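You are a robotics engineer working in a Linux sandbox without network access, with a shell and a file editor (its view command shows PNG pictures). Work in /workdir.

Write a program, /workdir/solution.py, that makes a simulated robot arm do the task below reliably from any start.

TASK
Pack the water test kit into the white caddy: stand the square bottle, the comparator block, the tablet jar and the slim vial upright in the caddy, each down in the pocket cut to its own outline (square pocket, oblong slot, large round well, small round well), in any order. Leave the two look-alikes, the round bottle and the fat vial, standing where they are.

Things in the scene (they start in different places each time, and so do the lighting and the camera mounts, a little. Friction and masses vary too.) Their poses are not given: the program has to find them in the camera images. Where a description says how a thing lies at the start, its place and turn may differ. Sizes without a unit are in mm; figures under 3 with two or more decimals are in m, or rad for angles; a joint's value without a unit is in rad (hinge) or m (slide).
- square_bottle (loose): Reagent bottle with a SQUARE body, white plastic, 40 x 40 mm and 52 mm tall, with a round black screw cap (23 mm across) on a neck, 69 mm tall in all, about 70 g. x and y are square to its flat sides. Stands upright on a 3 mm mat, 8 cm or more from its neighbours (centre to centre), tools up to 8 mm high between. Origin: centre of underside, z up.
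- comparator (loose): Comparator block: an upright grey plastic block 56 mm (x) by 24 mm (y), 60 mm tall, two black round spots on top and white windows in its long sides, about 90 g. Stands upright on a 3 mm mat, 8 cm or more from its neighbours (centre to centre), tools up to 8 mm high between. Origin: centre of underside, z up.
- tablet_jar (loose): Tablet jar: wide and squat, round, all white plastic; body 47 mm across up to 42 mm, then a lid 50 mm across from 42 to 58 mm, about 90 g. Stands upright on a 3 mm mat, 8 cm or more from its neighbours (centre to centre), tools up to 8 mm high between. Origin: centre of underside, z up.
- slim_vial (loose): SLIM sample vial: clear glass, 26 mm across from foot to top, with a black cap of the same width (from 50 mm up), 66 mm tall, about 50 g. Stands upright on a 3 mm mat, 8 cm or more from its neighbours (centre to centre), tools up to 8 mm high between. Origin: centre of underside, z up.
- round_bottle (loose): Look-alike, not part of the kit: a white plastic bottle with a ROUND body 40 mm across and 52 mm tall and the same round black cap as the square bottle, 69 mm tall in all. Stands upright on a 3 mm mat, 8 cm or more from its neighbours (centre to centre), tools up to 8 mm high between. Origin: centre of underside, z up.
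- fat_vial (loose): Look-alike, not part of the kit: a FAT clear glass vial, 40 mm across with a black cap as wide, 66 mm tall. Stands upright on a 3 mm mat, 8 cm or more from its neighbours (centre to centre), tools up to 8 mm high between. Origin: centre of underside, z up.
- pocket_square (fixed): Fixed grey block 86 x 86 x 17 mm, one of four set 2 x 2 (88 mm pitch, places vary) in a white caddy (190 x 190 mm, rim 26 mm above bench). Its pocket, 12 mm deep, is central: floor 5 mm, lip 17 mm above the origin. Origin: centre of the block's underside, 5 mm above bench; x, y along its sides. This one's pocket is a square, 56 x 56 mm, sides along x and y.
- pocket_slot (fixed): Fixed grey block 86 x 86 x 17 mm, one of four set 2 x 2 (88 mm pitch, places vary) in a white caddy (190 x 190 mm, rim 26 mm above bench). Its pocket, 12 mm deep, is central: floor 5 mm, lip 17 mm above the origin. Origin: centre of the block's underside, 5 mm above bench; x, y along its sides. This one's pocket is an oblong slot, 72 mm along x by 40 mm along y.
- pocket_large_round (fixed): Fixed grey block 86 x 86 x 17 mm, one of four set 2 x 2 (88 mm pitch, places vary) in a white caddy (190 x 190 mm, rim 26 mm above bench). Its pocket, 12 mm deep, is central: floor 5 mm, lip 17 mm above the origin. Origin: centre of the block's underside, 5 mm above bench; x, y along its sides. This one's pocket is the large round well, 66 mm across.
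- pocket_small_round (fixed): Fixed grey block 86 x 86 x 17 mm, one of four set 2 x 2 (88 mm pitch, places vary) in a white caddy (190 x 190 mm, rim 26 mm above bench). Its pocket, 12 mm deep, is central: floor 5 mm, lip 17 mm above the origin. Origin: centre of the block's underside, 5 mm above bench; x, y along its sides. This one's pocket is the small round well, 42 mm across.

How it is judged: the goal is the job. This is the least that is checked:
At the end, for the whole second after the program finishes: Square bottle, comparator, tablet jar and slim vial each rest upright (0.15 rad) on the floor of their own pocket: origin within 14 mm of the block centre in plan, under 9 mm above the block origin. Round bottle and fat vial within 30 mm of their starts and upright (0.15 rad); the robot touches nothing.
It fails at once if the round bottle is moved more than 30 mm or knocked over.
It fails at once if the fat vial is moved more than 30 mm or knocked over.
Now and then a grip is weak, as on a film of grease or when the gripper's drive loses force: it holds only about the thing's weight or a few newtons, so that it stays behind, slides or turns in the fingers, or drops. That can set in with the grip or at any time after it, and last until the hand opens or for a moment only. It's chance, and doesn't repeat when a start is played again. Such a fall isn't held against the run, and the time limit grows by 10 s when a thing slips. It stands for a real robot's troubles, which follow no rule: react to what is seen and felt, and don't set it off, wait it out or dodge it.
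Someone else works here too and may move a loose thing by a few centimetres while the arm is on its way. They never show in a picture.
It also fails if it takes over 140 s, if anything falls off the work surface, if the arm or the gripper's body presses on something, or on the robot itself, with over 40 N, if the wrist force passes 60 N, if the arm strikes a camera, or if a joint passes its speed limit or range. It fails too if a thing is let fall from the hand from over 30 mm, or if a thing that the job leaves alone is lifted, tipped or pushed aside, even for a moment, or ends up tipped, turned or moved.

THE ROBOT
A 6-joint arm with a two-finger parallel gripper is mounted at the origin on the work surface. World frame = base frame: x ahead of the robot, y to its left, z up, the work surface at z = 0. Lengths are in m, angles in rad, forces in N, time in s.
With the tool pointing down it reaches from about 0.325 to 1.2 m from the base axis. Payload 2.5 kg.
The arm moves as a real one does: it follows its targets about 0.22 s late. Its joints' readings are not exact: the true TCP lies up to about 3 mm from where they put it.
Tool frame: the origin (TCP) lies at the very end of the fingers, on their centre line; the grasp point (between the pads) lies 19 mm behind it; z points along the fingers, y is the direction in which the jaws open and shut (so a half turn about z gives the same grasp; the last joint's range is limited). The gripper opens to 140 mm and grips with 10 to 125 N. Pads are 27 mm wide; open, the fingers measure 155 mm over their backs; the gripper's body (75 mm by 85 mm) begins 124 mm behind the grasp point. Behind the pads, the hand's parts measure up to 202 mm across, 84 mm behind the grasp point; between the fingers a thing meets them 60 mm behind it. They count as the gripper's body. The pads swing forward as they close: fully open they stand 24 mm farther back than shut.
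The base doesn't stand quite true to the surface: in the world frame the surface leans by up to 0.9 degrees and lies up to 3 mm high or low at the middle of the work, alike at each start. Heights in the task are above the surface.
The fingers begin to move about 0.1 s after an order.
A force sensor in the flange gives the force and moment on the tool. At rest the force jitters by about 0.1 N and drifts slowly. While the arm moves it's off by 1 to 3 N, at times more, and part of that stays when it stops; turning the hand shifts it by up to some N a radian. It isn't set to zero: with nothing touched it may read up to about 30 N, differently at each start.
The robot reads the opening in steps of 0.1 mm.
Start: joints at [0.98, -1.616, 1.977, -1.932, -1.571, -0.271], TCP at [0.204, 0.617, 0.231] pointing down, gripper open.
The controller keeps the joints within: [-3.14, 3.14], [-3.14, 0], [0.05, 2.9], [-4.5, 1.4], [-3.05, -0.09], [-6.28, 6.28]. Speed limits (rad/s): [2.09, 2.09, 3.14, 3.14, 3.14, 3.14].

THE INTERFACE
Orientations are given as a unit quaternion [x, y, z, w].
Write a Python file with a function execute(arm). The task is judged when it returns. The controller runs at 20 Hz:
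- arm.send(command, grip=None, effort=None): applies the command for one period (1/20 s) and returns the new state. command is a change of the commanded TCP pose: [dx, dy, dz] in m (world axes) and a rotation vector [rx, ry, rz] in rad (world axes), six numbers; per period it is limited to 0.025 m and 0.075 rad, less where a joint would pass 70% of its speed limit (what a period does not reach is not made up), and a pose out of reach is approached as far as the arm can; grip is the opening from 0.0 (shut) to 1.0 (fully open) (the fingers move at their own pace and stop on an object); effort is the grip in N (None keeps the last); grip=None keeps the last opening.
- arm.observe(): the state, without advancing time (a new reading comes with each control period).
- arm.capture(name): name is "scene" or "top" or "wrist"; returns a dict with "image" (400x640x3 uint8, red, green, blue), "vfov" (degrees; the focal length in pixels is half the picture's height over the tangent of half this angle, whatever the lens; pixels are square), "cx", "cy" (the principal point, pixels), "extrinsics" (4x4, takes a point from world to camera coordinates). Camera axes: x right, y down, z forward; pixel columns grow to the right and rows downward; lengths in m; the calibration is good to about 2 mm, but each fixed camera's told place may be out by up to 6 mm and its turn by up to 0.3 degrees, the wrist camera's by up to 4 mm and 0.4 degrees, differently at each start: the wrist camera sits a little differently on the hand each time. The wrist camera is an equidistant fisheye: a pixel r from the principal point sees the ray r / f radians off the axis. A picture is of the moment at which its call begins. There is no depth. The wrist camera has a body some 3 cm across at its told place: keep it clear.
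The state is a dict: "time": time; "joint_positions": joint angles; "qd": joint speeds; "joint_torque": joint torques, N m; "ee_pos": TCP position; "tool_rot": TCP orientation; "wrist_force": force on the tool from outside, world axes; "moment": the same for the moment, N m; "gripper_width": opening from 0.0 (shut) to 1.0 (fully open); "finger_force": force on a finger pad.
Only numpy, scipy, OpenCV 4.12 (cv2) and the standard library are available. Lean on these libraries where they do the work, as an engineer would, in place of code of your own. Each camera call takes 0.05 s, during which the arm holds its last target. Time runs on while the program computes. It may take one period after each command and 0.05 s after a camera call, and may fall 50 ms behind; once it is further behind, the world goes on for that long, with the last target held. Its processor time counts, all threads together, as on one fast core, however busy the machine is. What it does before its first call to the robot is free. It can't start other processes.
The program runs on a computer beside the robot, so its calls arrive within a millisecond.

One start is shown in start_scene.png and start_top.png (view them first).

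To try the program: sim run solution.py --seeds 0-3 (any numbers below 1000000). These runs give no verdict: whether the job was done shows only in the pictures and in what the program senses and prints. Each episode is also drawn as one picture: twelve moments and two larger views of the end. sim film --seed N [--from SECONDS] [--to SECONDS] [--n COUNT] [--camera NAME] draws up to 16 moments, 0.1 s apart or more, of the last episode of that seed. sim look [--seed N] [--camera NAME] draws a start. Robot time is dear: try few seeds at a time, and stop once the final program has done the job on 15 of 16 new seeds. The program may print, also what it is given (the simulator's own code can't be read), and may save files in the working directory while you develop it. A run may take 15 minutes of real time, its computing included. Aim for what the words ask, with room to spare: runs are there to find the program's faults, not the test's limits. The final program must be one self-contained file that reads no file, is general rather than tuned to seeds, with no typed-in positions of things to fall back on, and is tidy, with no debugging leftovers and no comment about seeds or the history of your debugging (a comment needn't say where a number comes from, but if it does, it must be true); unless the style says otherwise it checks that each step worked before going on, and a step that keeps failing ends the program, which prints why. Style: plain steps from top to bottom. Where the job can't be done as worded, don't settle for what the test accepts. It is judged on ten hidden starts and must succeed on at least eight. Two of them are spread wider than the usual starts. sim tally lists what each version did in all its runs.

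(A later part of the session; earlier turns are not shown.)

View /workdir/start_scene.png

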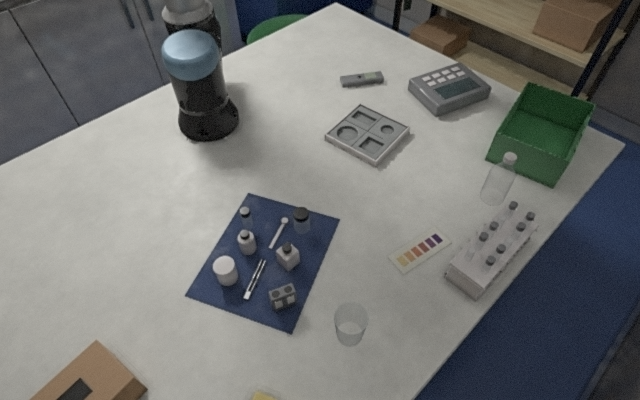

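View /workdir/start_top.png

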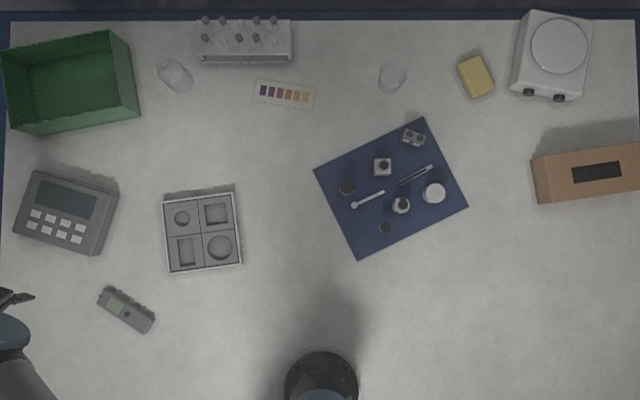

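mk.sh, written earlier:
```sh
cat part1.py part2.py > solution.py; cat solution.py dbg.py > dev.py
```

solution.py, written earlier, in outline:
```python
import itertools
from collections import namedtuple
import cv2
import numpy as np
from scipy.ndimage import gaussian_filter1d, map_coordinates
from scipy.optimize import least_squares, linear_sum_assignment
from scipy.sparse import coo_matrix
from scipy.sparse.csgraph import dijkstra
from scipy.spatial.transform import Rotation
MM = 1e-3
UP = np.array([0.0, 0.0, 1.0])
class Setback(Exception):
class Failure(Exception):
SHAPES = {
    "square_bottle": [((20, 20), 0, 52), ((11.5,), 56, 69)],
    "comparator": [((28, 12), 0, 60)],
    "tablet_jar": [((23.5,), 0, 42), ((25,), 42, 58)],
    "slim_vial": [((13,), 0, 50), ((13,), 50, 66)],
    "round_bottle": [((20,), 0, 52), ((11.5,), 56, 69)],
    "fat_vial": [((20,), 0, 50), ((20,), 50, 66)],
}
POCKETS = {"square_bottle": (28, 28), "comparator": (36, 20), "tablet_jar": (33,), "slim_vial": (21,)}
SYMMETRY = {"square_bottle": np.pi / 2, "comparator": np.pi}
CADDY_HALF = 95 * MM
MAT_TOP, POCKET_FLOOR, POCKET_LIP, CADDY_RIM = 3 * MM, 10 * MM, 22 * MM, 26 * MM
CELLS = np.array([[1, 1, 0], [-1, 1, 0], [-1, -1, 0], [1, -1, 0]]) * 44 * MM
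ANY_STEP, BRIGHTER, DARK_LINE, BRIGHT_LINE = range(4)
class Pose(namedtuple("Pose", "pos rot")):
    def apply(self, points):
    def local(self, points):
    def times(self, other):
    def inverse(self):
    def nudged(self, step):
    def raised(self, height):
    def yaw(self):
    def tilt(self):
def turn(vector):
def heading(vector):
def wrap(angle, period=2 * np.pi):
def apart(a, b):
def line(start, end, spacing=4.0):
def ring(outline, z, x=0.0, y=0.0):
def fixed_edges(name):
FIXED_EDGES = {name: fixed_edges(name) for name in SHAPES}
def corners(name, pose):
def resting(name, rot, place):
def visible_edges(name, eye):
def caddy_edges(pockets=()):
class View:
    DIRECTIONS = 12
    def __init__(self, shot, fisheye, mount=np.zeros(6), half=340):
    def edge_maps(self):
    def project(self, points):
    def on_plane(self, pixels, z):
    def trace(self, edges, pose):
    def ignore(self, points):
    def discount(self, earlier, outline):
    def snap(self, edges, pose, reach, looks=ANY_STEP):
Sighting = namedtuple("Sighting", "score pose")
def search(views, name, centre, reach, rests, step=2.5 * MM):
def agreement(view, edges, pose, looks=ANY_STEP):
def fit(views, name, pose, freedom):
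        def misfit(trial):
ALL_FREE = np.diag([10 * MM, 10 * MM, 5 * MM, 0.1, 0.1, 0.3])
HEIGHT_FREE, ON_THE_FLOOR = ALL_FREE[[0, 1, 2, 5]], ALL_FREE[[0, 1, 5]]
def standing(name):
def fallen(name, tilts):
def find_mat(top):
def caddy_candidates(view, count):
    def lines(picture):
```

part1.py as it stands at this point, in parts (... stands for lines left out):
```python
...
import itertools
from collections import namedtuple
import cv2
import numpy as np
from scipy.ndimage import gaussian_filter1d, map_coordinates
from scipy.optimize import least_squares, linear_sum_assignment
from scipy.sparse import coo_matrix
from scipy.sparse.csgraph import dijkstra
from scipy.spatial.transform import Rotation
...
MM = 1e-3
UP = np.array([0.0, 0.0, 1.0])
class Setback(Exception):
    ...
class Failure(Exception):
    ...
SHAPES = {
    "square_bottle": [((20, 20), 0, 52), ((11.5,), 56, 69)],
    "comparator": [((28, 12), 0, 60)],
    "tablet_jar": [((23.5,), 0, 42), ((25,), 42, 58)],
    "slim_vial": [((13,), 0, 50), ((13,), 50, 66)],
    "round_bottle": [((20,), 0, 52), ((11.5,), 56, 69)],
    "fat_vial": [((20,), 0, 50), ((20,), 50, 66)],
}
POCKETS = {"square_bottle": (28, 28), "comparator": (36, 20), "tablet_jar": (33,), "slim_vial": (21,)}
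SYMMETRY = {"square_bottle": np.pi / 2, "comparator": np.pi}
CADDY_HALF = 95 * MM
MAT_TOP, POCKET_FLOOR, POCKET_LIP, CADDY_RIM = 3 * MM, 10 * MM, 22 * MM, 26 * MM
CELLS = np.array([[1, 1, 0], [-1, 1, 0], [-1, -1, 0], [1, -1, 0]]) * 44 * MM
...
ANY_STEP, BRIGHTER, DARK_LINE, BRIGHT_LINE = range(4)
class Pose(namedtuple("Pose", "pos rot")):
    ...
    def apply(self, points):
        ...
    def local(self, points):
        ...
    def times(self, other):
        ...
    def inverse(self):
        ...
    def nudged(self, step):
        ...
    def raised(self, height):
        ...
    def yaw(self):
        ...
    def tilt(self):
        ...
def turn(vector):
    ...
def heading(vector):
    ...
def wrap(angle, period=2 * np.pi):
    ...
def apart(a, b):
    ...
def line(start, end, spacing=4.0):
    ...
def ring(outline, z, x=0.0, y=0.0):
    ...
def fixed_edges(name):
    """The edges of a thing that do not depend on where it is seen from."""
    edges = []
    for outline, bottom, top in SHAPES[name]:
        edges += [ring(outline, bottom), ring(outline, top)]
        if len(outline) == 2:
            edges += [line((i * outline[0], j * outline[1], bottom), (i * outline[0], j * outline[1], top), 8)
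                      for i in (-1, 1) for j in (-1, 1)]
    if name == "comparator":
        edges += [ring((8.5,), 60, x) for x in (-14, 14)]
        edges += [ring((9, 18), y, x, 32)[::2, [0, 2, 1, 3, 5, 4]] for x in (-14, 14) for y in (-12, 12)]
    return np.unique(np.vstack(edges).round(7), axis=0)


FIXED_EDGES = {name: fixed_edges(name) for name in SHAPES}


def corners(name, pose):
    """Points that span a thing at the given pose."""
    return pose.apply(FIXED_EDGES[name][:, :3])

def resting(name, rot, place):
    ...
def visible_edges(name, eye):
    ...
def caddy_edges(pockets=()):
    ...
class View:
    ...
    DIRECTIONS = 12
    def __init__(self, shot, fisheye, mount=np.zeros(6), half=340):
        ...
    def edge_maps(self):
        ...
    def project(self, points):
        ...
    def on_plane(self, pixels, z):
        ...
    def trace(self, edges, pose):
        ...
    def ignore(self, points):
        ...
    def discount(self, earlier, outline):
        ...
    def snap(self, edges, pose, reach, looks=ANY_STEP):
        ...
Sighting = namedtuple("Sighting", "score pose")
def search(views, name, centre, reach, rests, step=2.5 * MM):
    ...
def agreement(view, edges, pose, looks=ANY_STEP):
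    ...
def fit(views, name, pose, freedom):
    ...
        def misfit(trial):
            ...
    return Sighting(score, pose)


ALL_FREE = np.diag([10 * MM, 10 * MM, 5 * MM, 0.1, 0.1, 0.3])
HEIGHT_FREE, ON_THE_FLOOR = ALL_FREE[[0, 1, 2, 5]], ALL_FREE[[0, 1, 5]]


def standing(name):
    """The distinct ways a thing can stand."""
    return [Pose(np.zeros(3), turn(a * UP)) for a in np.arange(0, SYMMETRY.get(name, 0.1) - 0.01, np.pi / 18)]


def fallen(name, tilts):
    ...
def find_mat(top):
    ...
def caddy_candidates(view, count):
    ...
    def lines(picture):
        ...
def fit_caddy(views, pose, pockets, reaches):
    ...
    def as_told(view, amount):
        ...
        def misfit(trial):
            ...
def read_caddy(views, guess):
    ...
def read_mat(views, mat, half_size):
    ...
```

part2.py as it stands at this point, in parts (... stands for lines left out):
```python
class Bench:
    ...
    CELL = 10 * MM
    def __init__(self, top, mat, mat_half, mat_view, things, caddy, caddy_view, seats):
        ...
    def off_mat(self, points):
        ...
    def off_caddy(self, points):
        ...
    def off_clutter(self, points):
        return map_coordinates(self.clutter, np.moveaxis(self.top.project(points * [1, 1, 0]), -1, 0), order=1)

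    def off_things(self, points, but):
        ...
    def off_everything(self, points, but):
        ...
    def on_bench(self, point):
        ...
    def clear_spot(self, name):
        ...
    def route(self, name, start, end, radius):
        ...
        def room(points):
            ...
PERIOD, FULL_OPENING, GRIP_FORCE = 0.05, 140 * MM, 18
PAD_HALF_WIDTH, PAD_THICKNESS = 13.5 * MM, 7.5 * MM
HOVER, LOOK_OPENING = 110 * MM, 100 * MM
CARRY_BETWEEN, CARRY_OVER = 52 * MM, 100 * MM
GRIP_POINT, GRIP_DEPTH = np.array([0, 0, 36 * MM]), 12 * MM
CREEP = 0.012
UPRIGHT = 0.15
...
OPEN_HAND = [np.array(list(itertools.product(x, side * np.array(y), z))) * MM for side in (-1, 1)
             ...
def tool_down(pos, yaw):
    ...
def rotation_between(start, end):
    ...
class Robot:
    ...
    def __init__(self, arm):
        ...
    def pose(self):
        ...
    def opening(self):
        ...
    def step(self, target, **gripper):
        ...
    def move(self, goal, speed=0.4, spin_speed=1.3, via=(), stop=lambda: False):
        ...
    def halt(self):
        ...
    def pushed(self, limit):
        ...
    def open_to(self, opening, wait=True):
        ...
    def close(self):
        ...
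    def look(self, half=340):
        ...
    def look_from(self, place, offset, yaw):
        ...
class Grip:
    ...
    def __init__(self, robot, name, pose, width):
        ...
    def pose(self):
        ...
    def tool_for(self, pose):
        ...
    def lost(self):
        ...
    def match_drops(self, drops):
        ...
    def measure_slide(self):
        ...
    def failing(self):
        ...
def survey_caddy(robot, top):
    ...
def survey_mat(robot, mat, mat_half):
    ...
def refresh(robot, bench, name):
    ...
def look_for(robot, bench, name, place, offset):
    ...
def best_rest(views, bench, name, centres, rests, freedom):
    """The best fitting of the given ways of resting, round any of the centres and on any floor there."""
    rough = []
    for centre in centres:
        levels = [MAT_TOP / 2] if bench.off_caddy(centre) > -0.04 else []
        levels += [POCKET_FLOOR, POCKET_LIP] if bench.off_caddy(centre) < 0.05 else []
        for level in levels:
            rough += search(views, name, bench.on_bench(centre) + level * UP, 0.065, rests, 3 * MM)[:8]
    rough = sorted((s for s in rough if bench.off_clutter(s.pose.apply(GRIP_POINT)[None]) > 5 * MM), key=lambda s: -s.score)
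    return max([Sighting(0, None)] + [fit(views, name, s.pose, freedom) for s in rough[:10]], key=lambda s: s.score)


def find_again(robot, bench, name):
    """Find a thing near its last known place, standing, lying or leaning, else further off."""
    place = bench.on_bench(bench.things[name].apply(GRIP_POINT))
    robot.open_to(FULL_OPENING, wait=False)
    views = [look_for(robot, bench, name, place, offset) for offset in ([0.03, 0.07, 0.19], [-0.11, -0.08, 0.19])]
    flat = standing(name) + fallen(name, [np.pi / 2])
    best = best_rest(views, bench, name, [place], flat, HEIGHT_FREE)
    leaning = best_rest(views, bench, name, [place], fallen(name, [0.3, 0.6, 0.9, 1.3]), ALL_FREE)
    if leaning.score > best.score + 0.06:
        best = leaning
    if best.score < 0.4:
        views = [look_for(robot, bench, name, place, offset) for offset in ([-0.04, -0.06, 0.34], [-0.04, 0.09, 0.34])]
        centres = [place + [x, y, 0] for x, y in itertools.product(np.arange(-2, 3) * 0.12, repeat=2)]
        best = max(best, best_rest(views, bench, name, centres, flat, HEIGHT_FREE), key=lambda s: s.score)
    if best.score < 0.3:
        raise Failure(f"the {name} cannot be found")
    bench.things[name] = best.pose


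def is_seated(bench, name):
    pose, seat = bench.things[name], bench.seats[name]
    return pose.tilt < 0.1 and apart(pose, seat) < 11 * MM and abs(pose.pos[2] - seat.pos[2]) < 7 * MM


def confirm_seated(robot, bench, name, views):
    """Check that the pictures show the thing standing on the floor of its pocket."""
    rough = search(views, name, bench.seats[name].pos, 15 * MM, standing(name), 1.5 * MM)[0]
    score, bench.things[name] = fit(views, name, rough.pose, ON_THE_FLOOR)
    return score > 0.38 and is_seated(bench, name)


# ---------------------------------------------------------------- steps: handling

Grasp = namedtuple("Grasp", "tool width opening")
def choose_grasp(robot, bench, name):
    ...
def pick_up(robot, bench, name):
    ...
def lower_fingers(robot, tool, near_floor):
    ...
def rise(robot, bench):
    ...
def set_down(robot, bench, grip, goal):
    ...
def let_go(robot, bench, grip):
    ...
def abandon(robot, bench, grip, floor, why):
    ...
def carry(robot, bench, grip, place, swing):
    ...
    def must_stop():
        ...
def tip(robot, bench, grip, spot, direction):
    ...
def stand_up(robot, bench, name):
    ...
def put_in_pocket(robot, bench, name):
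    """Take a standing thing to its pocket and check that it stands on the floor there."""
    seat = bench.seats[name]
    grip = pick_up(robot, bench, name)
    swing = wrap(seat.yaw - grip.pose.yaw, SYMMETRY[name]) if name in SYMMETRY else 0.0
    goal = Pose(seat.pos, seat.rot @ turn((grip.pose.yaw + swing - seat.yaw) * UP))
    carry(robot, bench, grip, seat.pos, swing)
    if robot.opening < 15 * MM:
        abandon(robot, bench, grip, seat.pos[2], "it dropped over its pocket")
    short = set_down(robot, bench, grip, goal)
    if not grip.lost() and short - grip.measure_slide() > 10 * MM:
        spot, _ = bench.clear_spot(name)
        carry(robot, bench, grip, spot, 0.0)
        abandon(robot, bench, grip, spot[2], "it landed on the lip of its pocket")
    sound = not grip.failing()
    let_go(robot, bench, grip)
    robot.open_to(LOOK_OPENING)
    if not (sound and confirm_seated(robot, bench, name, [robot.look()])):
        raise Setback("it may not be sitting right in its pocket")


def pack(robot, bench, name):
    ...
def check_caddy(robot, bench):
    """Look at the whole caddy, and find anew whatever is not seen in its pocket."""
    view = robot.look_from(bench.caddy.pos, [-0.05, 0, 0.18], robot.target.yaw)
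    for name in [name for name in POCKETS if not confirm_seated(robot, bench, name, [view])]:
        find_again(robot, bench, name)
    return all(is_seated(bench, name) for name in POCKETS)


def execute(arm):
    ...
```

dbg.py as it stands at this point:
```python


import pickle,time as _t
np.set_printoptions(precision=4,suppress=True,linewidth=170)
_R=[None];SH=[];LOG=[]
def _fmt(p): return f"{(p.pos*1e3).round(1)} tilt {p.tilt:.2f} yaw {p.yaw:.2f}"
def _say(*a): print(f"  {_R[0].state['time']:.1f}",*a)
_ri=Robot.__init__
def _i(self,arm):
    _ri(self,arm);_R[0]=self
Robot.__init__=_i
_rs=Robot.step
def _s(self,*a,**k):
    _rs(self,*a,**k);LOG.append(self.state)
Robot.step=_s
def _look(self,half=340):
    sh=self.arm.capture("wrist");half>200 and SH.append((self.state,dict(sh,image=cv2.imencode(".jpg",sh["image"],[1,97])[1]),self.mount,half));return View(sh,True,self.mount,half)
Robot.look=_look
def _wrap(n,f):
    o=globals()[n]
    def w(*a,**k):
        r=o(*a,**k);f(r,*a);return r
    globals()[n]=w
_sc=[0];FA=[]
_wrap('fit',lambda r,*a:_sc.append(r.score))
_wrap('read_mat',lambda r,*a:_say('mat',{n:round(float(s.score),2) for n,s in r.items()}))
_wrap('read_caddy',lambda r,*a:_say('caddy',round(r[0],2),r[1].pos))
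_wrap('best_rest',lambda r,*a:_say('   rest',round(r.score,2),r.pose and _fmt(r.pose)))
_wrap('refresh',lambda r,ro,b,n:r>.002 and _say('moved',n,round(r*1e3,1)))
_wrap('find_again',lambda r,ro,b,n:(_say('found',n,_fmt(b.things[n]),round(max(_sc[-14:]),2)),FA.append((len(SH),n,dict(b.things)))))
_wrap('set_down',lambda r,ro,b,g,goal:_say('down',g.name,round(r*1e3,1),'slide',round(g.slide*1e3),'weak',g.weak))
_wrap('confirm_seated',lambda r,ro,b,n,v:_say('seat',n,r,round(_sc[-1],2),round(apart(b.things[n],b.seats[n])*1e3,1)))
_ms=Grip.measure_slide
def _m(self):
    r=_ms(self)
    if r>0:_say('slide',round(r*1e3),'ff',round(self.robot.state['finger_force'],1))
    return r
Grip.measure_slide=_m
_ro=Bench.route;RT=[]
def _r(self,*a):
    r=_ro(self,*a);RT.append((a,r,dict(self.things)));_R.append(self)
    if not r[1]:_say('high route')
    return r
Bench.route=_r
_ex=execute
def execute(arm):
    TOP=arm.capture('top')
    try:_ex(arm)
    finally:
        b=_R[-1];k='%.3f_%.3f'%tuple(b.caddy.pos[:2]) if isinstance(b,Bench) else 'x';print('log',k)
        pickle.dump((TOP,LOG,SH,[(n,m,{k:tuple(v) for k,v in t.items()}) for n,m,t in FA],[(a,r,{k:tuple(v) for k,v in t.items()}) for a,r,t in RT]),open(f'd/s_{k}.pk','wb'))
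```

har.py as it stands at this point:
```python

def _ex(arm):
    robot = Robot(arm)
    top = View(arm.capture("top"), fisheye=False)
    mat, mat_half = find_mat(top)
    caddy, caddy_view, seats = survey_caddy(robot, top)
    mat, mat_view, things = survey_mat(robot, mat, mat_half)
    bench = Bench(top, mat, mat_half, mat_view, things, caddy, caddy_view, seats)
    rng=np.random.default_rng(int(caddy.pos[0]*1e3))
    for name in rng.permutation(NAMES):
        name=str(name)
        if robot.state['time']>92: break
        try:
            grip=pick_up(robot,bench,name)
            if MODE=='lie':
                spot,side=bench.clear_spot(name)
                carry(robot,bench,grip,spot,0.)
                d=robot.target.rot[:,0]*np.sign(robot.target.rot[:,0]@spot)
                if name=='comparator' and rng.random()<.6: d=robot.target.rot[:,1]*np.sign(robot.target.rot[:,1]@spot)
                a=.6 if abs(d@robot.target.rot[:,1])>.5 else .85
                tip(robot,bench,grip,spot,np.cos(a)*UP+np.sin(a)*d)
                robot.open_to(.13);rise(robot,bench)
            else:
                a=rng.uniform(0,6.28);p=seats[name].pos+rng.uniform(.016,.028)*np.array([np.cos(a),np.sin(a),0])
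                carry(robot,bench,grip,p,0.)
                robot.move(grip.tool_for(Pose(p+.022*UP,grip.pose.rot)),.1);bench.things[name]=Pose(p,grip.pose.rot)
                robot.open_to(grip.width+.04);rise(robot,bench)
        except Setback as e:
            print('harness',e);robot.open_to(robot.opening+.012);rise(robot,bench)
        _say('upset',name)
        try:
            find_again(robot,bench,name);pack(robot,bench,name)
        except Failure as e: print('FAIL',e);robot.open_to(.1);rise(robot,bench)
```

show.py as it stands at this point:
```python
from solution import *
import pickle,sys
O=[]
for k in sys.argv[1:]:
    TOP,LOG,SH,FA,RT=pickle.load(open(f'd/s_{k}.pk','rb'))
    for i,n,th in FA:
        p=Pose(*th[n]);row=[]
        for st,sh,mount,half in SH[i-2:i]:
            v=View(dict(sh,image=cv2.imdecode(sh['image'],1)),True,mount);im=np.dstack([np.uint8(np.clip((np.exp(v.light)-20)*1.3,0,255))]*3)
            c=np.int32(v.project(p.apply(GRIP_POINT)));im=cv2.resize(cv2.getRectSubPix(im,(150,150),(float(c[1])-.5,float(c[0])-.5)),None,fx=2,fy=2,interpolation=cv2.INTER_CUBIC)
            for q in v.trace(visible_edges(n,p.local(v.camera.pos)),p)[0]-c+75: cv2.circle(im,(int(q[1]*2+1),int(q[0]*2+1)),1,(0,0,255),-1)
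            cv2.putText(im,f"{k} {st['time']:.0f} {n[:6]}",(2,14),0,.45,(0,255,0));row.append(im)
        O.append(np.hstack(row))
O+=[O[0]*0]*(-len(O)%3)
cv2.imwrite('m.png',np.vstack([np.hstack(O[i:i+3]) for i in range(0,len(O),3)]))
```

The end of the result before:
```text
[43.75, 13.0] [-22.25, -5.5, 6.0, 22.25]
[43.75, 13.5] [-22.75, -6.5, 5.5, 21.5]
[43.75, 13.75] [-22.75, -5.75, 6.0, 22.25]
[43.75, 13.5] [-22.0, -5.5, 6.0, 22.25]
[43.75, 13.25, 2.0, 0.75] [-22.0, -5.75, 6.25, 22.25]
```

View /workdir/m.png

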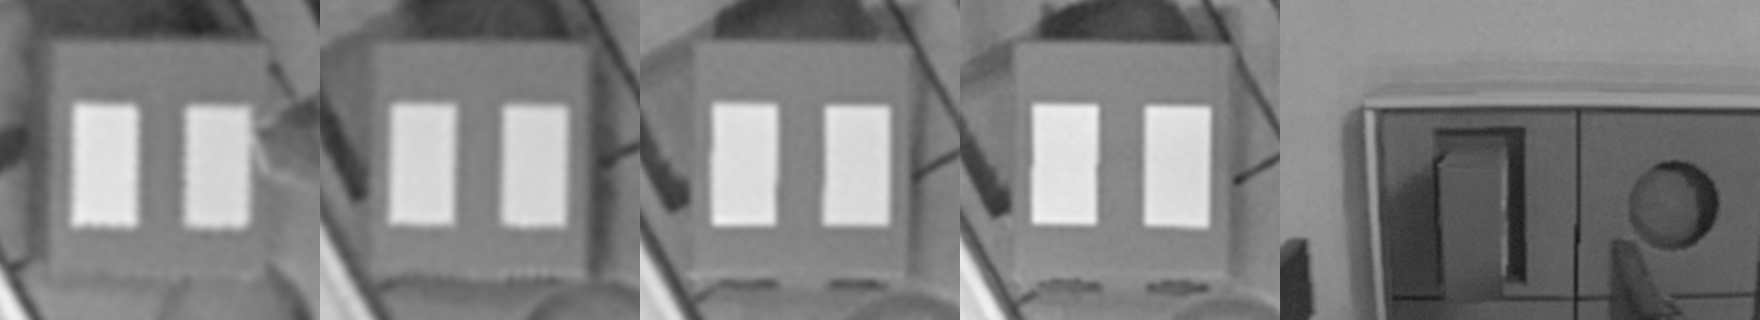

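```bash
cd /workdir; python3 - <<'E'
s=open('part1.py').read()
s=s.replace('''        edges += [ring((8.5,), 60, x) for x in (-14, 14)]
        edges += [ring((9, 18), y, x, 32)[::2, [0, 2, 1, 3, 5, 4]] for x in (-14, 14) for y in (-12, 12)]
''','''        windows = [ring((8, 15), y, x, 31)[::2, [0, 2, 1, 3, 5, 4]] for x in (-14, 14) for y in (-12, 12)]
        edges += [COMPARATOR_SPOTS] + windows
''')
s=s.replace('''FIXED_EDGES = {''','''COMPARATOR_SPOTS = np.vstack([ring((8.5,), 60, x) for x in (-14, 14)])
FIXED_EDGES = {''')
s=s.replace('''def standing(name):''','''def shows_spots(view, pose):
    """Are the comparator's two black spots where this pose has its top?"""
    spots = COMPARATOR_SPOTS[:, :3].reshape(2, -1, 3)
    middles = spots.mean(axis=1, keepdims=True)
    inside, outside = (map_coordinates(view.light, view.project(pose.apply(points.reshape(-1, 3))).T, order=1)
                       for points in (middles + 0.4 * (spots - middles), np.linspace([0, -9, 60], [0, 9, 60], 9) * MM))
    return np.median(outside) - np.median(inside) > 0.12


def end_for_end(pose):
    """The comparator in the same place with its top and bottom swapped."""
    return pose.times(Pose(60 * MM * UP, turn([np.pi, 0, 0])))


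def standing(name):''')
open('part1.py','w').write(s)
s=open('part2.py').read()
s=s.replace('''        return map_coordinates(self.clutter, np.moveaxis(self.top.project(points * [1, 1, 0]), -1, 0), order=1)
''','''        pixels = self.top.project(points.reshape(-1, 3) * [1, 1, 0])
        return map_coordinates(self.clutter, pixels.T, order=1).reshape(points.shape[:-1])
''').replace("s.pose.apply(GRIP_POINT)[None]","s.pose.apply(GRIP_POINT)")
s=s.replace('''    bench.things[name] = best.pose

''','''    bench.things[name] = best.pose
    if name == "comparator":
        bench.things[name] = right_way_round(robot, best.pose, views)


def right_way_round(robot, pose, views):
    """The comparator's outline is alike at both ends: tell its top by the spots."""
    if pose.tilt < 1.0:
        if not any(shows_spots(view, pose) for view in views):
            raise Failure("the comparator has landed upside down")
        return pose
    if pose.rot[:2, 2] @ robot.target.rot[:2, 0] < 0:
        pose = end_for_end(pose)
    view = robot.look_from(pose.pos, [0.13, 0, 0.16], heading(pose.rot[:, 2]))
    return pose if shows_spots(view, pose) else end_for_end(pose)

''',1)
s=s.replace('''    return score > 0.38 and is_seated(bench, name)''','''    top_up = name != "comparator" or shows_spots(view, bench.things[name])
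    return score > 0.38 and top_up and is_seated(bench, name)''')
s=s.replace("def confirm_seated(robot, bench, name, views):","def confirm_seated(bench, name, view):").replace("Check that the pictures show","Check that the picture shows")
s=s.replace("rough = search(views, name, bench.seats","rough = search([view], name, bench.seats").replace("score, bench.things[name] = fit(views,","score, bench.things[name] = fit([view],")
s=s.replace("confirm_seated(robot, bench, name, [robot.look()])","confirm_seated(bench, name, robot.look())").replace("confirm_seated(robot, bench, name, [view])","confirm_seated(bench, name, view)")
open('part2.py','w').write(s)
s=open('dbg.py').read()
s=s.replace("lambda r,ro,b,n,v:_say('seat'","lambda r,b,n,v:_say('seat'")
s=s.replace("_wrap('refresh'","_wrap('shows_spots',lambda r,v,p:_say('spots',r,round(p.tilt,2)))\n_wrap('refresh'")
open('dbg.py','w').write(s)
E
cat >> mk.sh <<'E'
(cat dev.py har.py; echo "MODE='cad';NAMES=['comparator']") > cadc.py
(cat dev.py har.py; echo "MODE='lie';NAMES=['comparator']") > liec.py
E
sh mk.sh; rm d/s_*; sed -i "s/rng=np.random.default_rng(int(caddy.pos\[0\]\*1e3))/rng=np.random.default_rng(int(caddy.pos[0]*1e3)+1)/" har.py; sh mk.sh; (sim run cadc.py --seeds 15-17; sim run liec.py --seeds 18-20) | tee out.txt; python3 show.py $(grep -oP '^\s+log \K.*' out.txt)
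```

View /workdir/m.png

```text
seed 15: ran (71.54 s, 4.44 s of it while the program computed)
  peaks (forces smoothed over 0.04 s; joint_speed as a share of its limit): {'wrist_N': 18.54, 'joint_speed': 0.57}
  printed:
      5.6 caddy 0.95 [ 0.4501  0.2989 -0.0039]
      8.9 mat {'square_bottle': 0.71, 'comparator': 0.7, 'tablet_jar': 0.79, 'slim_vial': 0.61, 'round_bottle': 0.72, 'fat_vial': 0.59}
      21.7 upset comparator
      24.0    rest 0.37 [503.5 340.7  12.7] tilt 0.00 yaw -0.04
      24.0    rest 0.51 [489.5 340.   15.3] tilt 0.23 yaw -0.01
      24.0 spots True 0.23
      24.0 found comparator [489.5 340.   15.3] tilt 0.23 yaw -0.01 0.51
      37.6 down comparator 0.5 slide 0 weak False
      44.5 down comparator -5.0 slide 0 weak True
    comparator: the grip gave way on lifting
      47.9    rest 0.61 [379.9  39.9  -2.4] tilt 0.00 yaw 1.66
      47.9    rest 0.51 [365.6  38.2  -0.7] tilt 0.25 yaw 1.64
      47.9 spots True 0.0
      47.9 found comparator [379.9  39.9  -2.4] tilt 0.00 yaw 1.66 0.51
      54.2 down comparator 2.5 slide 0 weak True
    comparator: the grip gave way on lifting
      57.6    rest 0.65 [380.1  39.5  -2.1] tilt 0.00 yaw 1.64
      57.6    rest 0.53 [363.5  38.4   0.3] tilt 0.28 yaw 1.62
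      57.6 spots True 0.0
      57.6 found comparator [380.1  39.5  -2.1] tilt 0.00 yaw 1.64 0.53
      68.7 down comparator 2.7 slide 0 weak False
      70.2 spots True 0.0
      70.2 seat comparator True 0.65 1.1
    comparator: in its pocket
    log 0.450_0.299
seed 16: ran (36.06 s, 2.86 s of it while the program computed)
  peaks (forces smoothed over 0.04 s; joint_speed as a share of its limit): {'wrist_N': 17.03, 'joint_speed': 0.46}
  printed:
      6.8 caddy 0.94 [ 0.5732 -0.1753 -0.0028]
      9.9 mat {'square_bottle': 0.74, 'comparator': 0.71, 'tablet_jar': 0.78, 'slim_vial': 0.54, 'round_bottle': 0.73, 'fat_vial': 0.69}
      21.2 upset comparator
      23.5    rest 0.54 [ 604.8 -209.2   22. ] tilt 0.00 yaw 2.35
      23.5    rest 0.46 [ 618.2 -199.    24.3] tilt 0.28 yaw -0.79
      23.5 spots True 0.0
      23.5 found comparator [ 604.8 -209.2   22. ] tilt 0.00 yaw 2.35 0.46
      33.2 down comparator 2.4 slide 0 weak False
      34.7 spots True 0.0
      34.7 seat comparator True 0.59 1.3
    comparator: in its pocket
    log 0.573_-0.175
seed 17: ran (34.88 s, 3.13 s of it while the program computed)
  peaks (forces smoothed over 0.04 s; joint_speed as a share of its limit): {'wrist_N': 13.92, 'joint_speed': 0.62}
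  printed:
      5.8 caddy 0.91 [ 0.4995  0.2319 -0.003 ]
      9.1 mat {'square_bottle': 0.69, 'comparator': 0.74, 'tablet_jar': 0.69, 'slim_vial': 0.64, 'round_bottle': 0.74, 'fat_vial': 0.63}
      20.6 upset comparator
      22.8    rest 0.5 [430.9 260.3  23.2] tilt 0.00 yaw 2.60
      22.8    rest 0.39 [414.  262.5  29.2] tilt 0.29 yaw -0.46
      22.8 spots True 0.0
      22.8 found comparator [430.9 260.3  23.2] tilt 0.00 yaw 2.60 0.39
      32.0 down comparator 4.4 slide 0 weak False
      33.5 spots True 0.0
      33.5 seat comparator True 0.66 3.1
    comparator: in its pocket
    log 0.499_0.232
seed 15 drawn, picture: /workdir/pics/film_22_15.png
seed 16 drawn, picture: /workdir/pics/film_22_16.png
seed 17 drawn, picture: /workdir/pics/film_22_17.png
3 run
seed 18: ran (69.58 s, 2.28 s of it while the program computed)
  peaks (forces smoothed over 0.04 s; joint_speed as a share of its limit): {'wrist_N': 21.9, 'joint_speed': 0.51}
  printed:
      6.9 caddy 0.92 [ 0.5161 -0.2402 -0.0035]
      9.7 mat {'square_bottle': 0.64, 'comparator': 0.7, 'tablet_jar': 0.8, 'slim_vial': 0.63, 'round_bottle': 0.73, 'fat_vial': 0.67}
      22.9 down comparator 1.6 slide 0 weak False
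      26.8 upset comparator
      29.0    rest 0.64 [362.3  68.5  10.9] tilt 1.57 yaw 1.09
      29.0    rest 0.6 [363.   68.    9.1] tilt 1.47 yaw 1.09
      30.9 spots True 1.57
      30.9 found comparator [362.3  68.5  10.9] tilt 1.57 yaw 1.09 0.63
      41.5 down comparator 1.0 slide 0 weak False
      52.2 down comparator -0.0 slide 0 weak False
      66.7 down comparator 2.9 slide 0 weak False
      68.2 spots True 0.0
      68.2 seat comparator True 0.62 0.8
    comparator: in its pocket
    log 0.516_-0.240
seed 19: ran (34.43 s, 2.38 s of it while the program computed)
  peaks (forces smoothed over 0.04 s; joint_speed as a share of its limit): {'wrist_N': 19.07, 'joint_speed': 0.48}
  printed:
      6.9 caddy 0.88 [ 0.5209 -0.1953 -0.0053]
      9.7 mat {'square_bottle': 0.7, 'comparator': 0.68, 'tablet_jar': 0.76, 'slim_vial': 0.58, 'round_bottle': 0.7, 'fat_vial': 0.68}
      16.3 down comparator -5.0 slide 0 weak True
    harness the grip gave way on lifting
      17.7 upset comparator
      19.9    rest 0.67 [584.7 251.3   0. ] tilt 0.00 yaw 0.38
      19.9    rest 0.61 [588.8 242.2   0.7] tilt 0.17 yaw -2.77
      19.9 spots True 0.0
      19.9 found comparator [584.7 251.3   0. ] tilt 0.00 yaw 0.38 0.67
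      31.6 down comparator 2.3 slide 0 weak False
      33.1 spots True 0.0
      33.1 seat comparator True 0.62 1.8
    comparator: in its pocket
    log 0.521_-0.195
seed 20: ran (68.94 s, 2.49 s of it while the program computed)
  peaks (forces smoothed over 0.04 s; joint_speed as a share of its limit): {'wrist_N': 19.67, 'joint_speed': 0.56}
  printed:
      6.9 caddy 0.87 [ 0.4491 -0.2095 -0.0048]
      10.0 mat {'square_bottle': 0.72, 'comparator': 0.69, 'tablet_jar': 0.84, 'slim_vial': 0.62, 'round_bottle': 0.73, 'fat_vial': 0.63}
      22.5 down comparator 3.9 slide 0 weak False
      26.1 upset comparator
      28.4    rest 0.58 [ 705.6 -123.7   10.2] tilt 1.57 yaw -2.04
      28.4    rest 0.53 [ 704.3 -122.7    6.2] tilt 1.28 yaw -2.05
      31.0 spots True 1.57
      31.0 found comparator [652.1 -96.6  10.2] tilt 1.57 yaw -2.04 0.58
      41.9 down comparator 1.8 slide 0 weak False
      50.5 slide 6 ff 18.7
      52.6 down comparator 4.6 slide 6 weak False
      58.0 moved comparator 2.5
      66.0 down comparator -0.8 slide 0 weak False
      67.6 spots True 0.0
      67.6 seat comparator True 0.53 0.4
    comparator: in its pocket
    log 0.449_-0.209
seed 18 drawn, picture: /workdir/pics/film_25_18.png
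seed 19 drawn, picture: /workdir/pics/film_25_19.png
seed 20 drawn, picture: /workdir/pics/film_25_20.png
3 run
```

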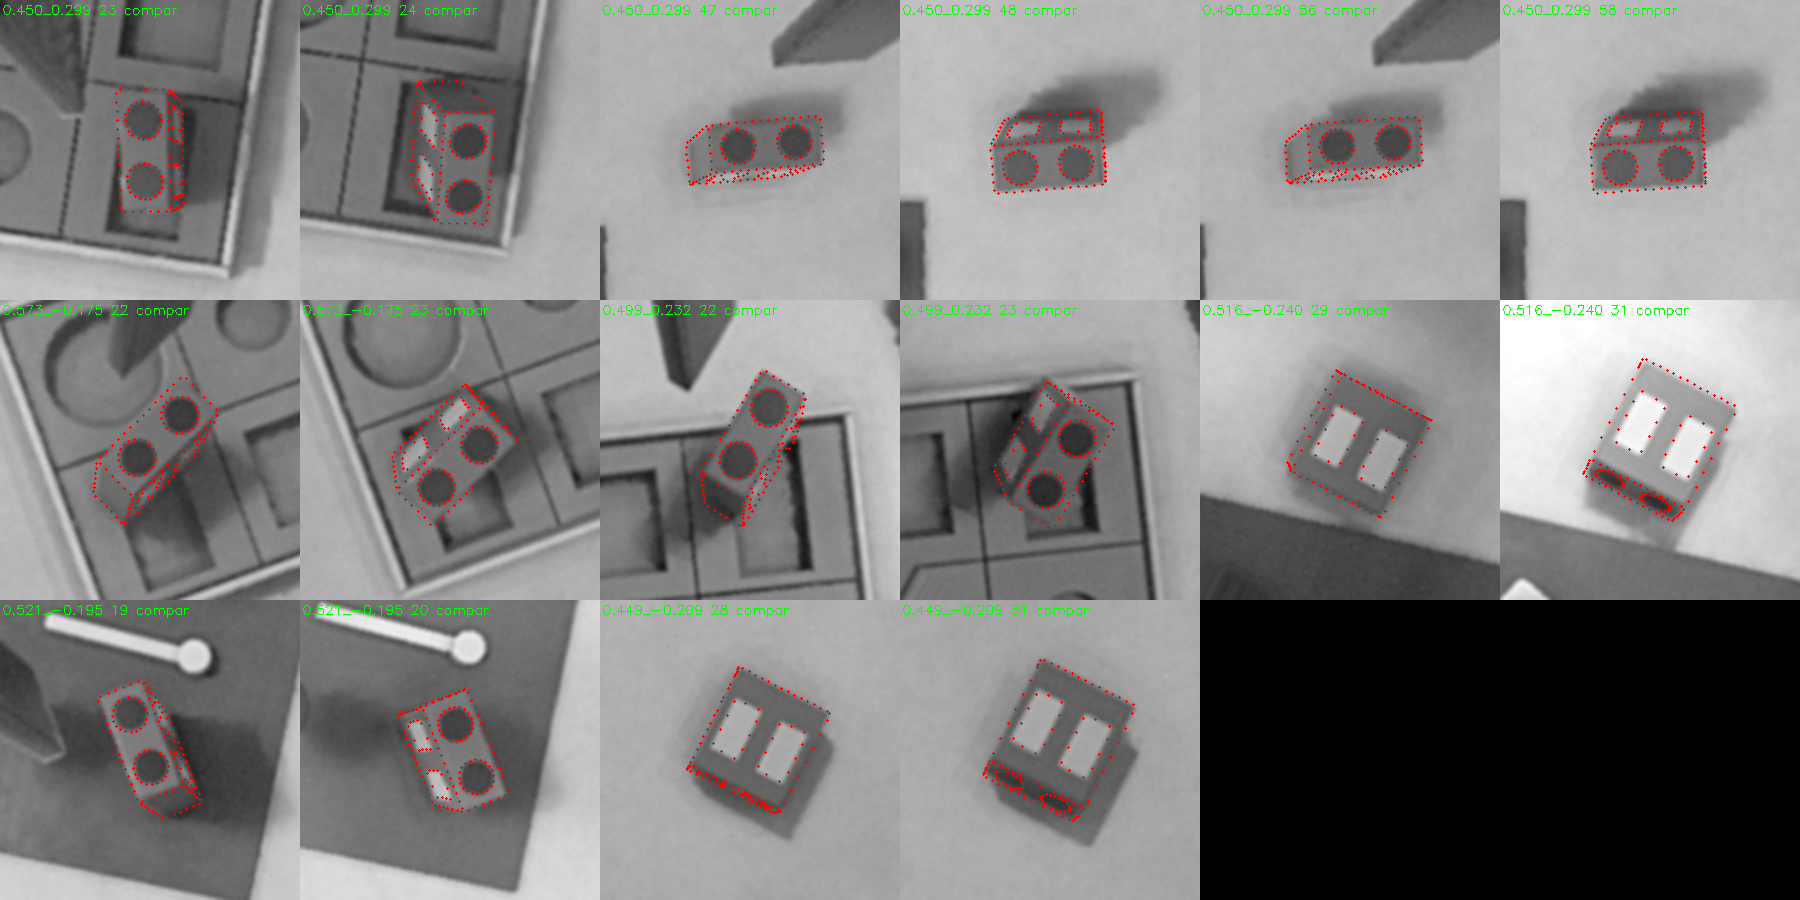

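```bash
cd /workdir; python3 - <<'E'
s=open('part2.py').read()
s=s.replace('''        if not any(shows_spots(view, pose) for view in views):
''','''        more = (robot.look_from(pose.pos, [0, side, 0.13], robot.target.yaw) for side in (-0.08, 0.02))
        if not any(shows_spots(view, pose) for view in itertools.chain(views, more)):
''')
open('part2.py','w').write(s)
s=open('part1.py').read()
s=s.replace("return np.median(outside) - np.median(inside) > 0.12","return abs(np.median(outside) - np.median(inside)) > 0.1")
open('part1.py','w').write(s)
E
sh mk.sh; rm d/s_*; sim run dev.py --seeds 100-107 > out.txt; grep -v -e 'spots True' -e 'in its pocket$' -e 'seat .* True 0.[5-9]' -e drawn out.txt
```

```text
seed 100: ran (63.94 s, 1.79 s of it while the program computed)
  peaks (forces smoothed over 0.04 s; joint_speed as a share of its limit): {'wrist_N': 26.28, 'joint_speed': 0.64}
  printed:
      5.8 caddy 0.88 [ 0.4572  0.2357 -0.0064]
      8.8 mat {'square_bottle': 0.64, 'comparator': 0.58, 'tablet_jar': 0.76, 'slim_vial': 0.65, 'round_bottle': 0.8, 'fat_vial': 0.61}
      20.8 down comparator 2.3 slide 0 weak False
      34.0 down slim_vial -1.2 slide 0 weak False
      35.6 seat slim_vial True 0.49 0.5
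      46.9 down tablet_jar 2.3 slide 0 weak False
      60.1 down square_bottle 2.1 slide 0 weak False
      62.5 seat slim_vial True 0.49 1.1
    the kit is packed
    log 0.457_0.236
seed 101: ran (76.74 s, 3.54 s of it while the program computed)
  peaks (forces smoothed over 0.04 s; joint_speed as a share of its limit): {'wrist_N': 20.65, 'joint_speed': 0.5}
  printed:
      6.8 caddy 0.93 [ 0.5042 -0.1672 -0.005 ]
      10.0 mat {'square_bottle': 0.7, 'comparator': 0.71, 'tablet_jar': 0.78, 'slim_vial': 0.64, 'round_bottle': 0.71, 'fat_vial': 0.71}
      21.7 down slim_vial 2.8 slide 0 weak False
      23.2 seat slim_vial True 0.46 1.6
      34.1 down tablet_jar 3.4 slide 0 weak False
      41.9 down square_bottle -5.0 slide 0 weak True
    square_bottle: the grip gave way on lifting
      45.4    rest 0.66 [346.4 284.3  -1.8] tilt 0.00 yaw 0.83
      45.4    rest 0.49 [337.9 292.4   0.1] tilt 0.20 yaw -0.78
      45.4 found square_bottle [346.4 284.3  -1.8] tilt 0.00 yaw 0.83 0.66
      56.5 down square_bottle 1.2 slide 0 weak False
      69.3 down comparator 6.6 slide 0 weak True
      73.1    rest 0.47 [ 466.4 -118.5    7.8] tilt 0.00 yaw 3.00
      73.1    rest 0.4 [ 463.4 -131.6    9.4] tilt 0.24 yaw 3.04
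      73.1 found comparator [ 466.4 -118.5    7.8] tilt 0.00 yaw 3.00 0.4
    the kit is packed
    log 0.504_-0.167
seed 102: ran (65.94 s, 1.74 s of it while the program computed)
  peaks (forces smoothed over 0.04 s; joint_speed as a share of its limit): {'wrist_N': 26.98, 'joint_speed': 0.58}
  printed:
      5.8 caddy 0.89 [ 0.4195  0.2501 -0.0101]
      9.3 mat {'square_bottle': 0.57, 'comparator': 0.75, 'tablet_jar': 0.66, 'slim_vial': 0.65, 'round_bottle': 0.8, 'fat_vial': 0.64}
      21.0 down tablet_jar 3.8 slide 0 weak False
      33.5 down slim_vial 2.1 slide 0 weak False
      35.0 seat slim_vial True 0.49 1.4
      47.4 down comparator 1.8 slide 0 weak False
      62.1 down square_bottle 2.3 slide 0 weak False
    the kit is packed
    log 0.419_0.250
seed 103: ran (67.59 s, 1.89 s of it while the program computed)
  peaks (forces smoothed over 0.04 s; joint_speed as a share of its limit): {'wrist_N': 24.13, 'joint_speed': 0.44}
  printed:
      6.8 caddy 0.93 [ 0.5621 -0.1418 -0.0052]
      9.8 mat {'square_bottle': 0.6, 'comparator': 0.76, 'tablet_jar': 0.68, 'slim_vial': 0.66, 'round_bottle': 0.72, 'fat_vial': 0.56}
      21.3 down square_bottle 2.3 slide 0 weak False
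      34.2 down slim_vial 0.5 slide 0 weak False
      35.8 seat slim_vial True 0.44 1.6
      49.4 down comparator 0.7 slide 0 weak False
      55.6 high route
      63.7 down tablet_jar 2.1 slide 0 weak False
      66.2 seat slim_vial True 0.39 2.5
    the kit is packed
    log 0.562_-0.142
seed 104: ran (62.71 s, 1.81 s of it while the program computed)
  peaks (forces smoothed over 0.04 s; joint_speed as a share of its limit): {'wrist_N': 23.65, 'joint_speed': 0.54}
  printed:
      6.0 caddy 0.93 [ 0.599   0.1902 -0.0042]
      9.1 mat {'square_bottle': 0.6, 'comparator': 0.68, 'tablet_jar': 0.85, 'slim_vial': 0.66, 'round_bottle': 0.81, 'fat_vial': 0.57}
      21.1 down square_bottle 2.2 slide 0 weak False
      33.4 down slim_vial 0.5 slide 0 weak False
      45.7 down comparator 1.7 slide 0 weak False
      58.9 down tablet_jar 0.6 slide 0 weak False
    the kit is packed
    log 0.599_0.190
seed 105: ran (65.78 s, 1.78 s of it while the program computed)
  peaks (forces smoothed over 0.04 s; joint_speed as a share of its limit): {'wrist_N': 26.67, 'joint_speed': 0.57}
  printed:
      5.8 caddy 0.9 [ 0.4519  0.2339 -0.006 ]
      9.1 mat {'square_bottle': 0.65, 'comparator': 0.66, 'tablet_jar': 0.77, 'slim_vial': 0.59, 'round_bottle': 0.69, 'fat_vial': 0.66}
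      20.7 down comparator 1.9 slide 0 weak False
      33.5 down tablet_jar 3.8 slide 0 weak False
      46.7 down slim_vial 1.3 slide 0 weak False
      48.2 seat slim_vial True 0.41 1.1
      62.0 down square_bottle 0.9 slide 0 weak False
    the kit is packed
    log 0.452_0.234
seed 106: ran (64.19 s, 1.69 s of it while the program computed)
  peaks (forces smoothed over 0.04 s; joint_speed as a share of its limit): {'wrist_N': 24.42, 'joint_speed': 0.57}
  printed:
      6.9 caddy 0.89 [ 0.4515 -0.2628 -0.0037]
      9.7 mat {'square_bottle': 0.65, 'comparator': 0.74, 'tablet_jar': 0.76, 'slim_vial': 0.59, 'round_bottle': 0.67, 'fat_vial': 0.65}
      20.2 down tablet_jar 2.9 slide 0 weak False
      32.8 down slim_vial 3.6 slide 0 weak False
      46.4 down comparator 1.5 slide 0 weak False
      60.3 down square_bottle 0.5 slide 0 weak False
    the kit is packed
    log 0.451_-0.263
seed 107: ran (66.77 s, 1.87 s of it while the program computed)
  peaks (forces smoothed over 0.04 s; joint_speed as a share of its limit): {'wrist_N': 21.38, 'joint_speed': 0.63}
  printed:
      5.9 caddy 0.9 [ 0.4524  0.1961 -0.0078]
      8.9 mat {'square_bottle': 0.63, 'comparator': 0.7, 'tablet_jar': 0.82, 'slim_vial': 0.54, 'round_bottle': 0.71, 'fat_vial': 0.71}
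      19.4 down slim_vial 2.4 slide 0 weak False
      32.7 down square_bottle 0.4 slide 0 weak False
      47.5 down tablet_jar 0.9 slide 0 weak False
      53.4 high route
      62.8 down comparator 1.7 slide 0 weak False
    the kit is packed
    log 0.452_0.196
8 run
```

```bash
cd /workdir; cat > ends.py <<'E'
import re,cv2,numpy as np,sys
F=re.findall(r'seed (\d+) drawn, picture: (\S+)',open('out.txt').read())
O=[]
for s,f in F:
    im=cv2.imread(f);e=im[675:].copy();e=np.hstack([e[30:330,130:470],cv2.resize(e[60:360,700:1100],(400,300))]);cv2.putText(e,s,(5,20),0,.7,(0,255,0),2);O.append(e)
O+=[O[0]*0]*(len(O)%2)
cv2.imwrite('m.png',np.vstack([np.hstack(O[i:i+2]) for i in range(0,len(O),2)]))
E
python3 ends.py; cat > t6.py <<'E'
from solution import *
import pickle,sys
O=[]
for k in sys.argv[1:]:
    TOP,LOG,SH,FA,RT=pickle.load(open(f'd/s_{k}.pk','rb'));tv=View(TOP,False);im=np.dstack([np.uint8(np.exp(tv.light))]*3)
    for a,(path,w),th in RT:
        cv2.polylines(im,[np.int32(tv.project(path)[:,::-1])],False,(0,255,0) if w else (0,0,255))
    O.append(cv2.resize(im[200:480,140:540],None,fx=2,fy=2))
cv2.imwrite('m1.png',np.hstack(O))
E
python3 t6.py 0.562_-0.142 0.452_0.196
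```

View /workdir/m.png

View /workdir/m1.png

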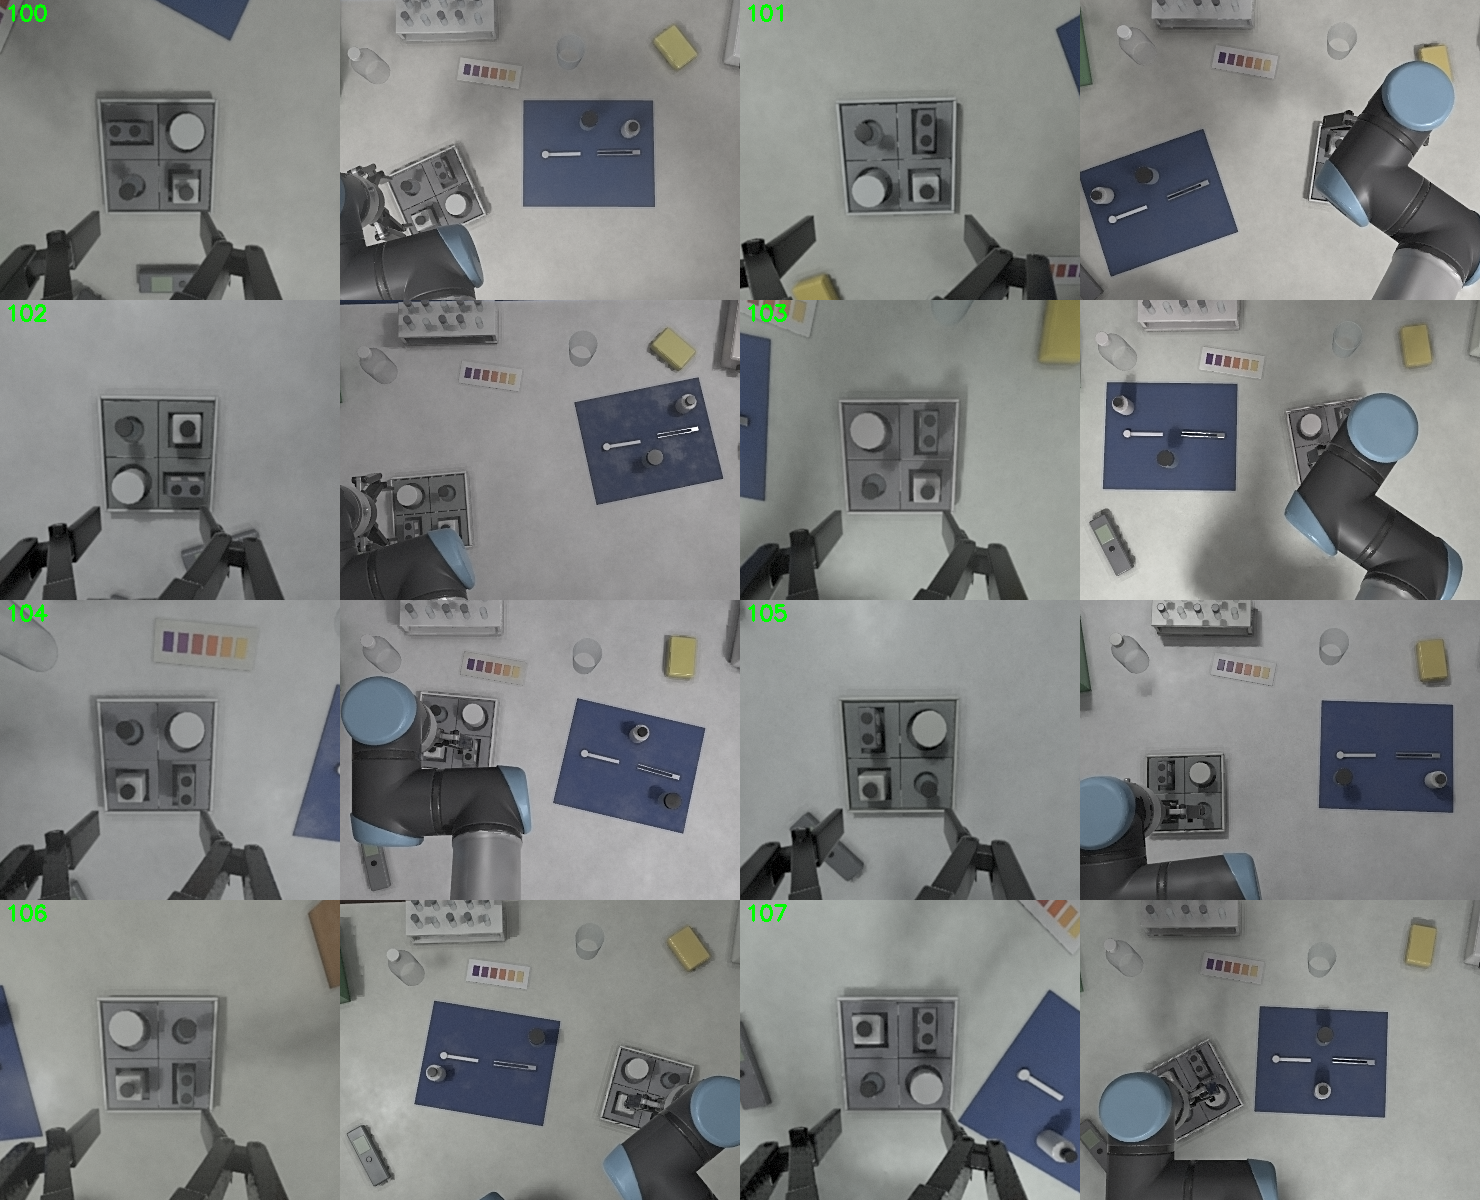

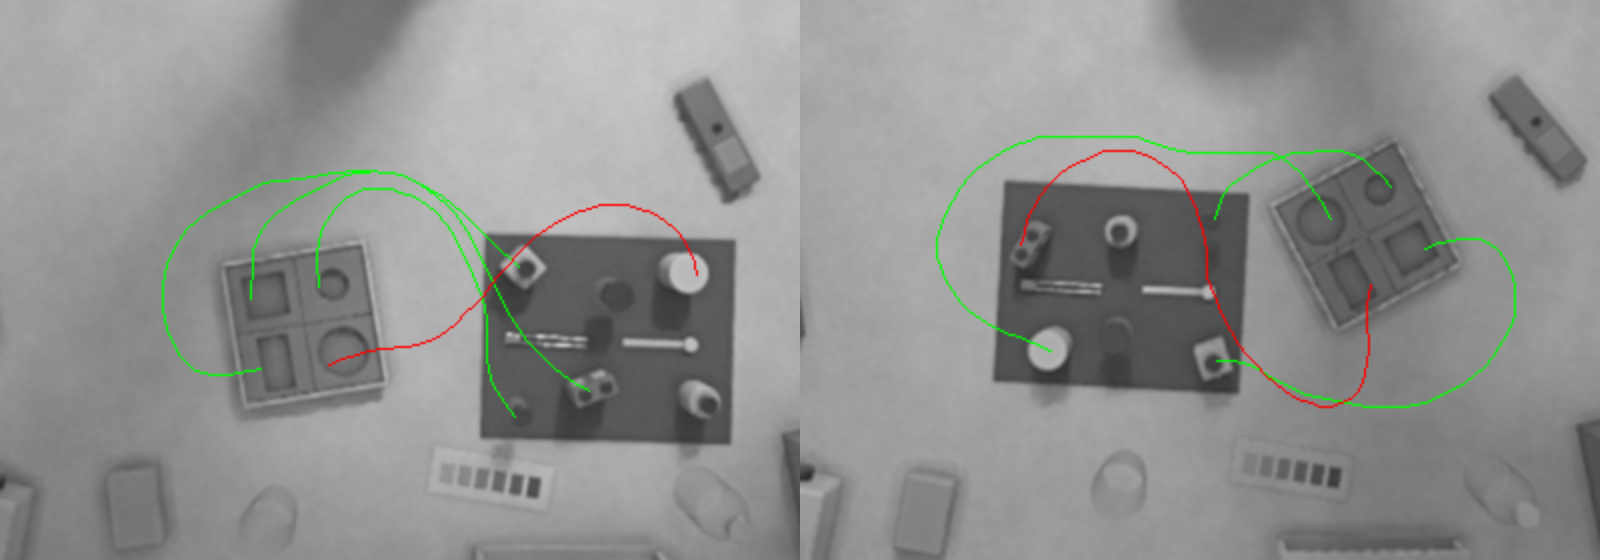

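```bash
cd /workdir; cat > t7.py <<'E'
from solution import *
import pickle,sys
np.set_printoptions(precision=0,suppress=True,linewidth=170)
def V(s,m=None): return View(dict(s[1],image=cv2.imdecode(s[1]['image'],1)),True,s[2] if m is None else m)
def load(k):
    TOP,LOG,SH,FA,RT=pickle.load(open(f'd/s_{k}.pk','rb'));tv=View(TOP,False);mat,hs=find_mat(tv)
    sc,cad,seats,m=read_caddy([V(s) for s in SH[:3]],caddy_candidates(tv,1)[0])
    return Bench(tv,mat,hs,V(SH[5]),{n:Pose(*p) for n,p in RT[0][2].items()},cad,V(SH[3]),seats),LOG,SH,RT
if __name__=='__main__':
  for k in sys.argv[1:]:
    b,LOG,SH,RT=load(k);P=np.array([s['ee_pos'] for s in LOG])
    for a,(path,w),th in RT:
        b.things={n:Pose(*p) for n,p in th.items()};path=path*[1,1,0]
        if not w: print(a,(b.off_things(path,a[0])-a[3])*1e3,(b.off_clutter(path)-a[3])*1e3)
E
python3 t7.py 0.562_-0.142 0.452_0.196
```

```text
('tablet_jar', array([0., 0., 0.]), array([ 1., -0., -0.]), np.float64(0.03475138103730555)) [ 38.  40.  42.  45.  47.  49.  51.  53.  55.  56.  56.  58.  58.  60.  62.  66.  70.  75.  79.  86.  92. 100. 110. 120. 130. 123. 116. 107.  98.  88.  79.  70.  62.
  55.  47.  42.  39.  40.] [ 73.  65.  59.  57.  58.  64.  73.  82.  93. 103. 112. 122. 136. 153. 173. 165. 150. 137. 126. 114. 101.  89.  77.  66.  55.  43.  33.  22.   9.  -4. -15. -23. -23.
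 -16.  -5.   9.  25.  42.]
('comparator', array([ 0., -0.,  0.]), array([ 1.,  0., -0.]), np.float64(0.031057352669254808)) [ 68.  64.  60.  57.  53.  51.  49.  47.  47.  47.  47.  47.  47.  47.  47.  46.  45.  45.  45.  45.  47.  50.  52.  55.  58.  61.  68.  77.  83.  86.  92. 102. 112.
 124. 136. 149. 157. 162. 164. 167. 166. 157. 146. 133. 123. 112. 100.  87.  76.  68.  60.  52.  41.  32.] [180. 194. 209. 211. 193. 177. 161. 145. 129. 114. 104.  96.  91.  89.  90.  93. 100.  88.  73.  62.  53.  47.  47.  48.  50.  53.  56.  58.  63.  63.  64.  62.  60.
  53.  47.  46.  43.  38.  34.  33.  31.  27.  23.  19.  13.   9.   3.  -4.  -3.   5.  16.  26.  35.  43.]
```

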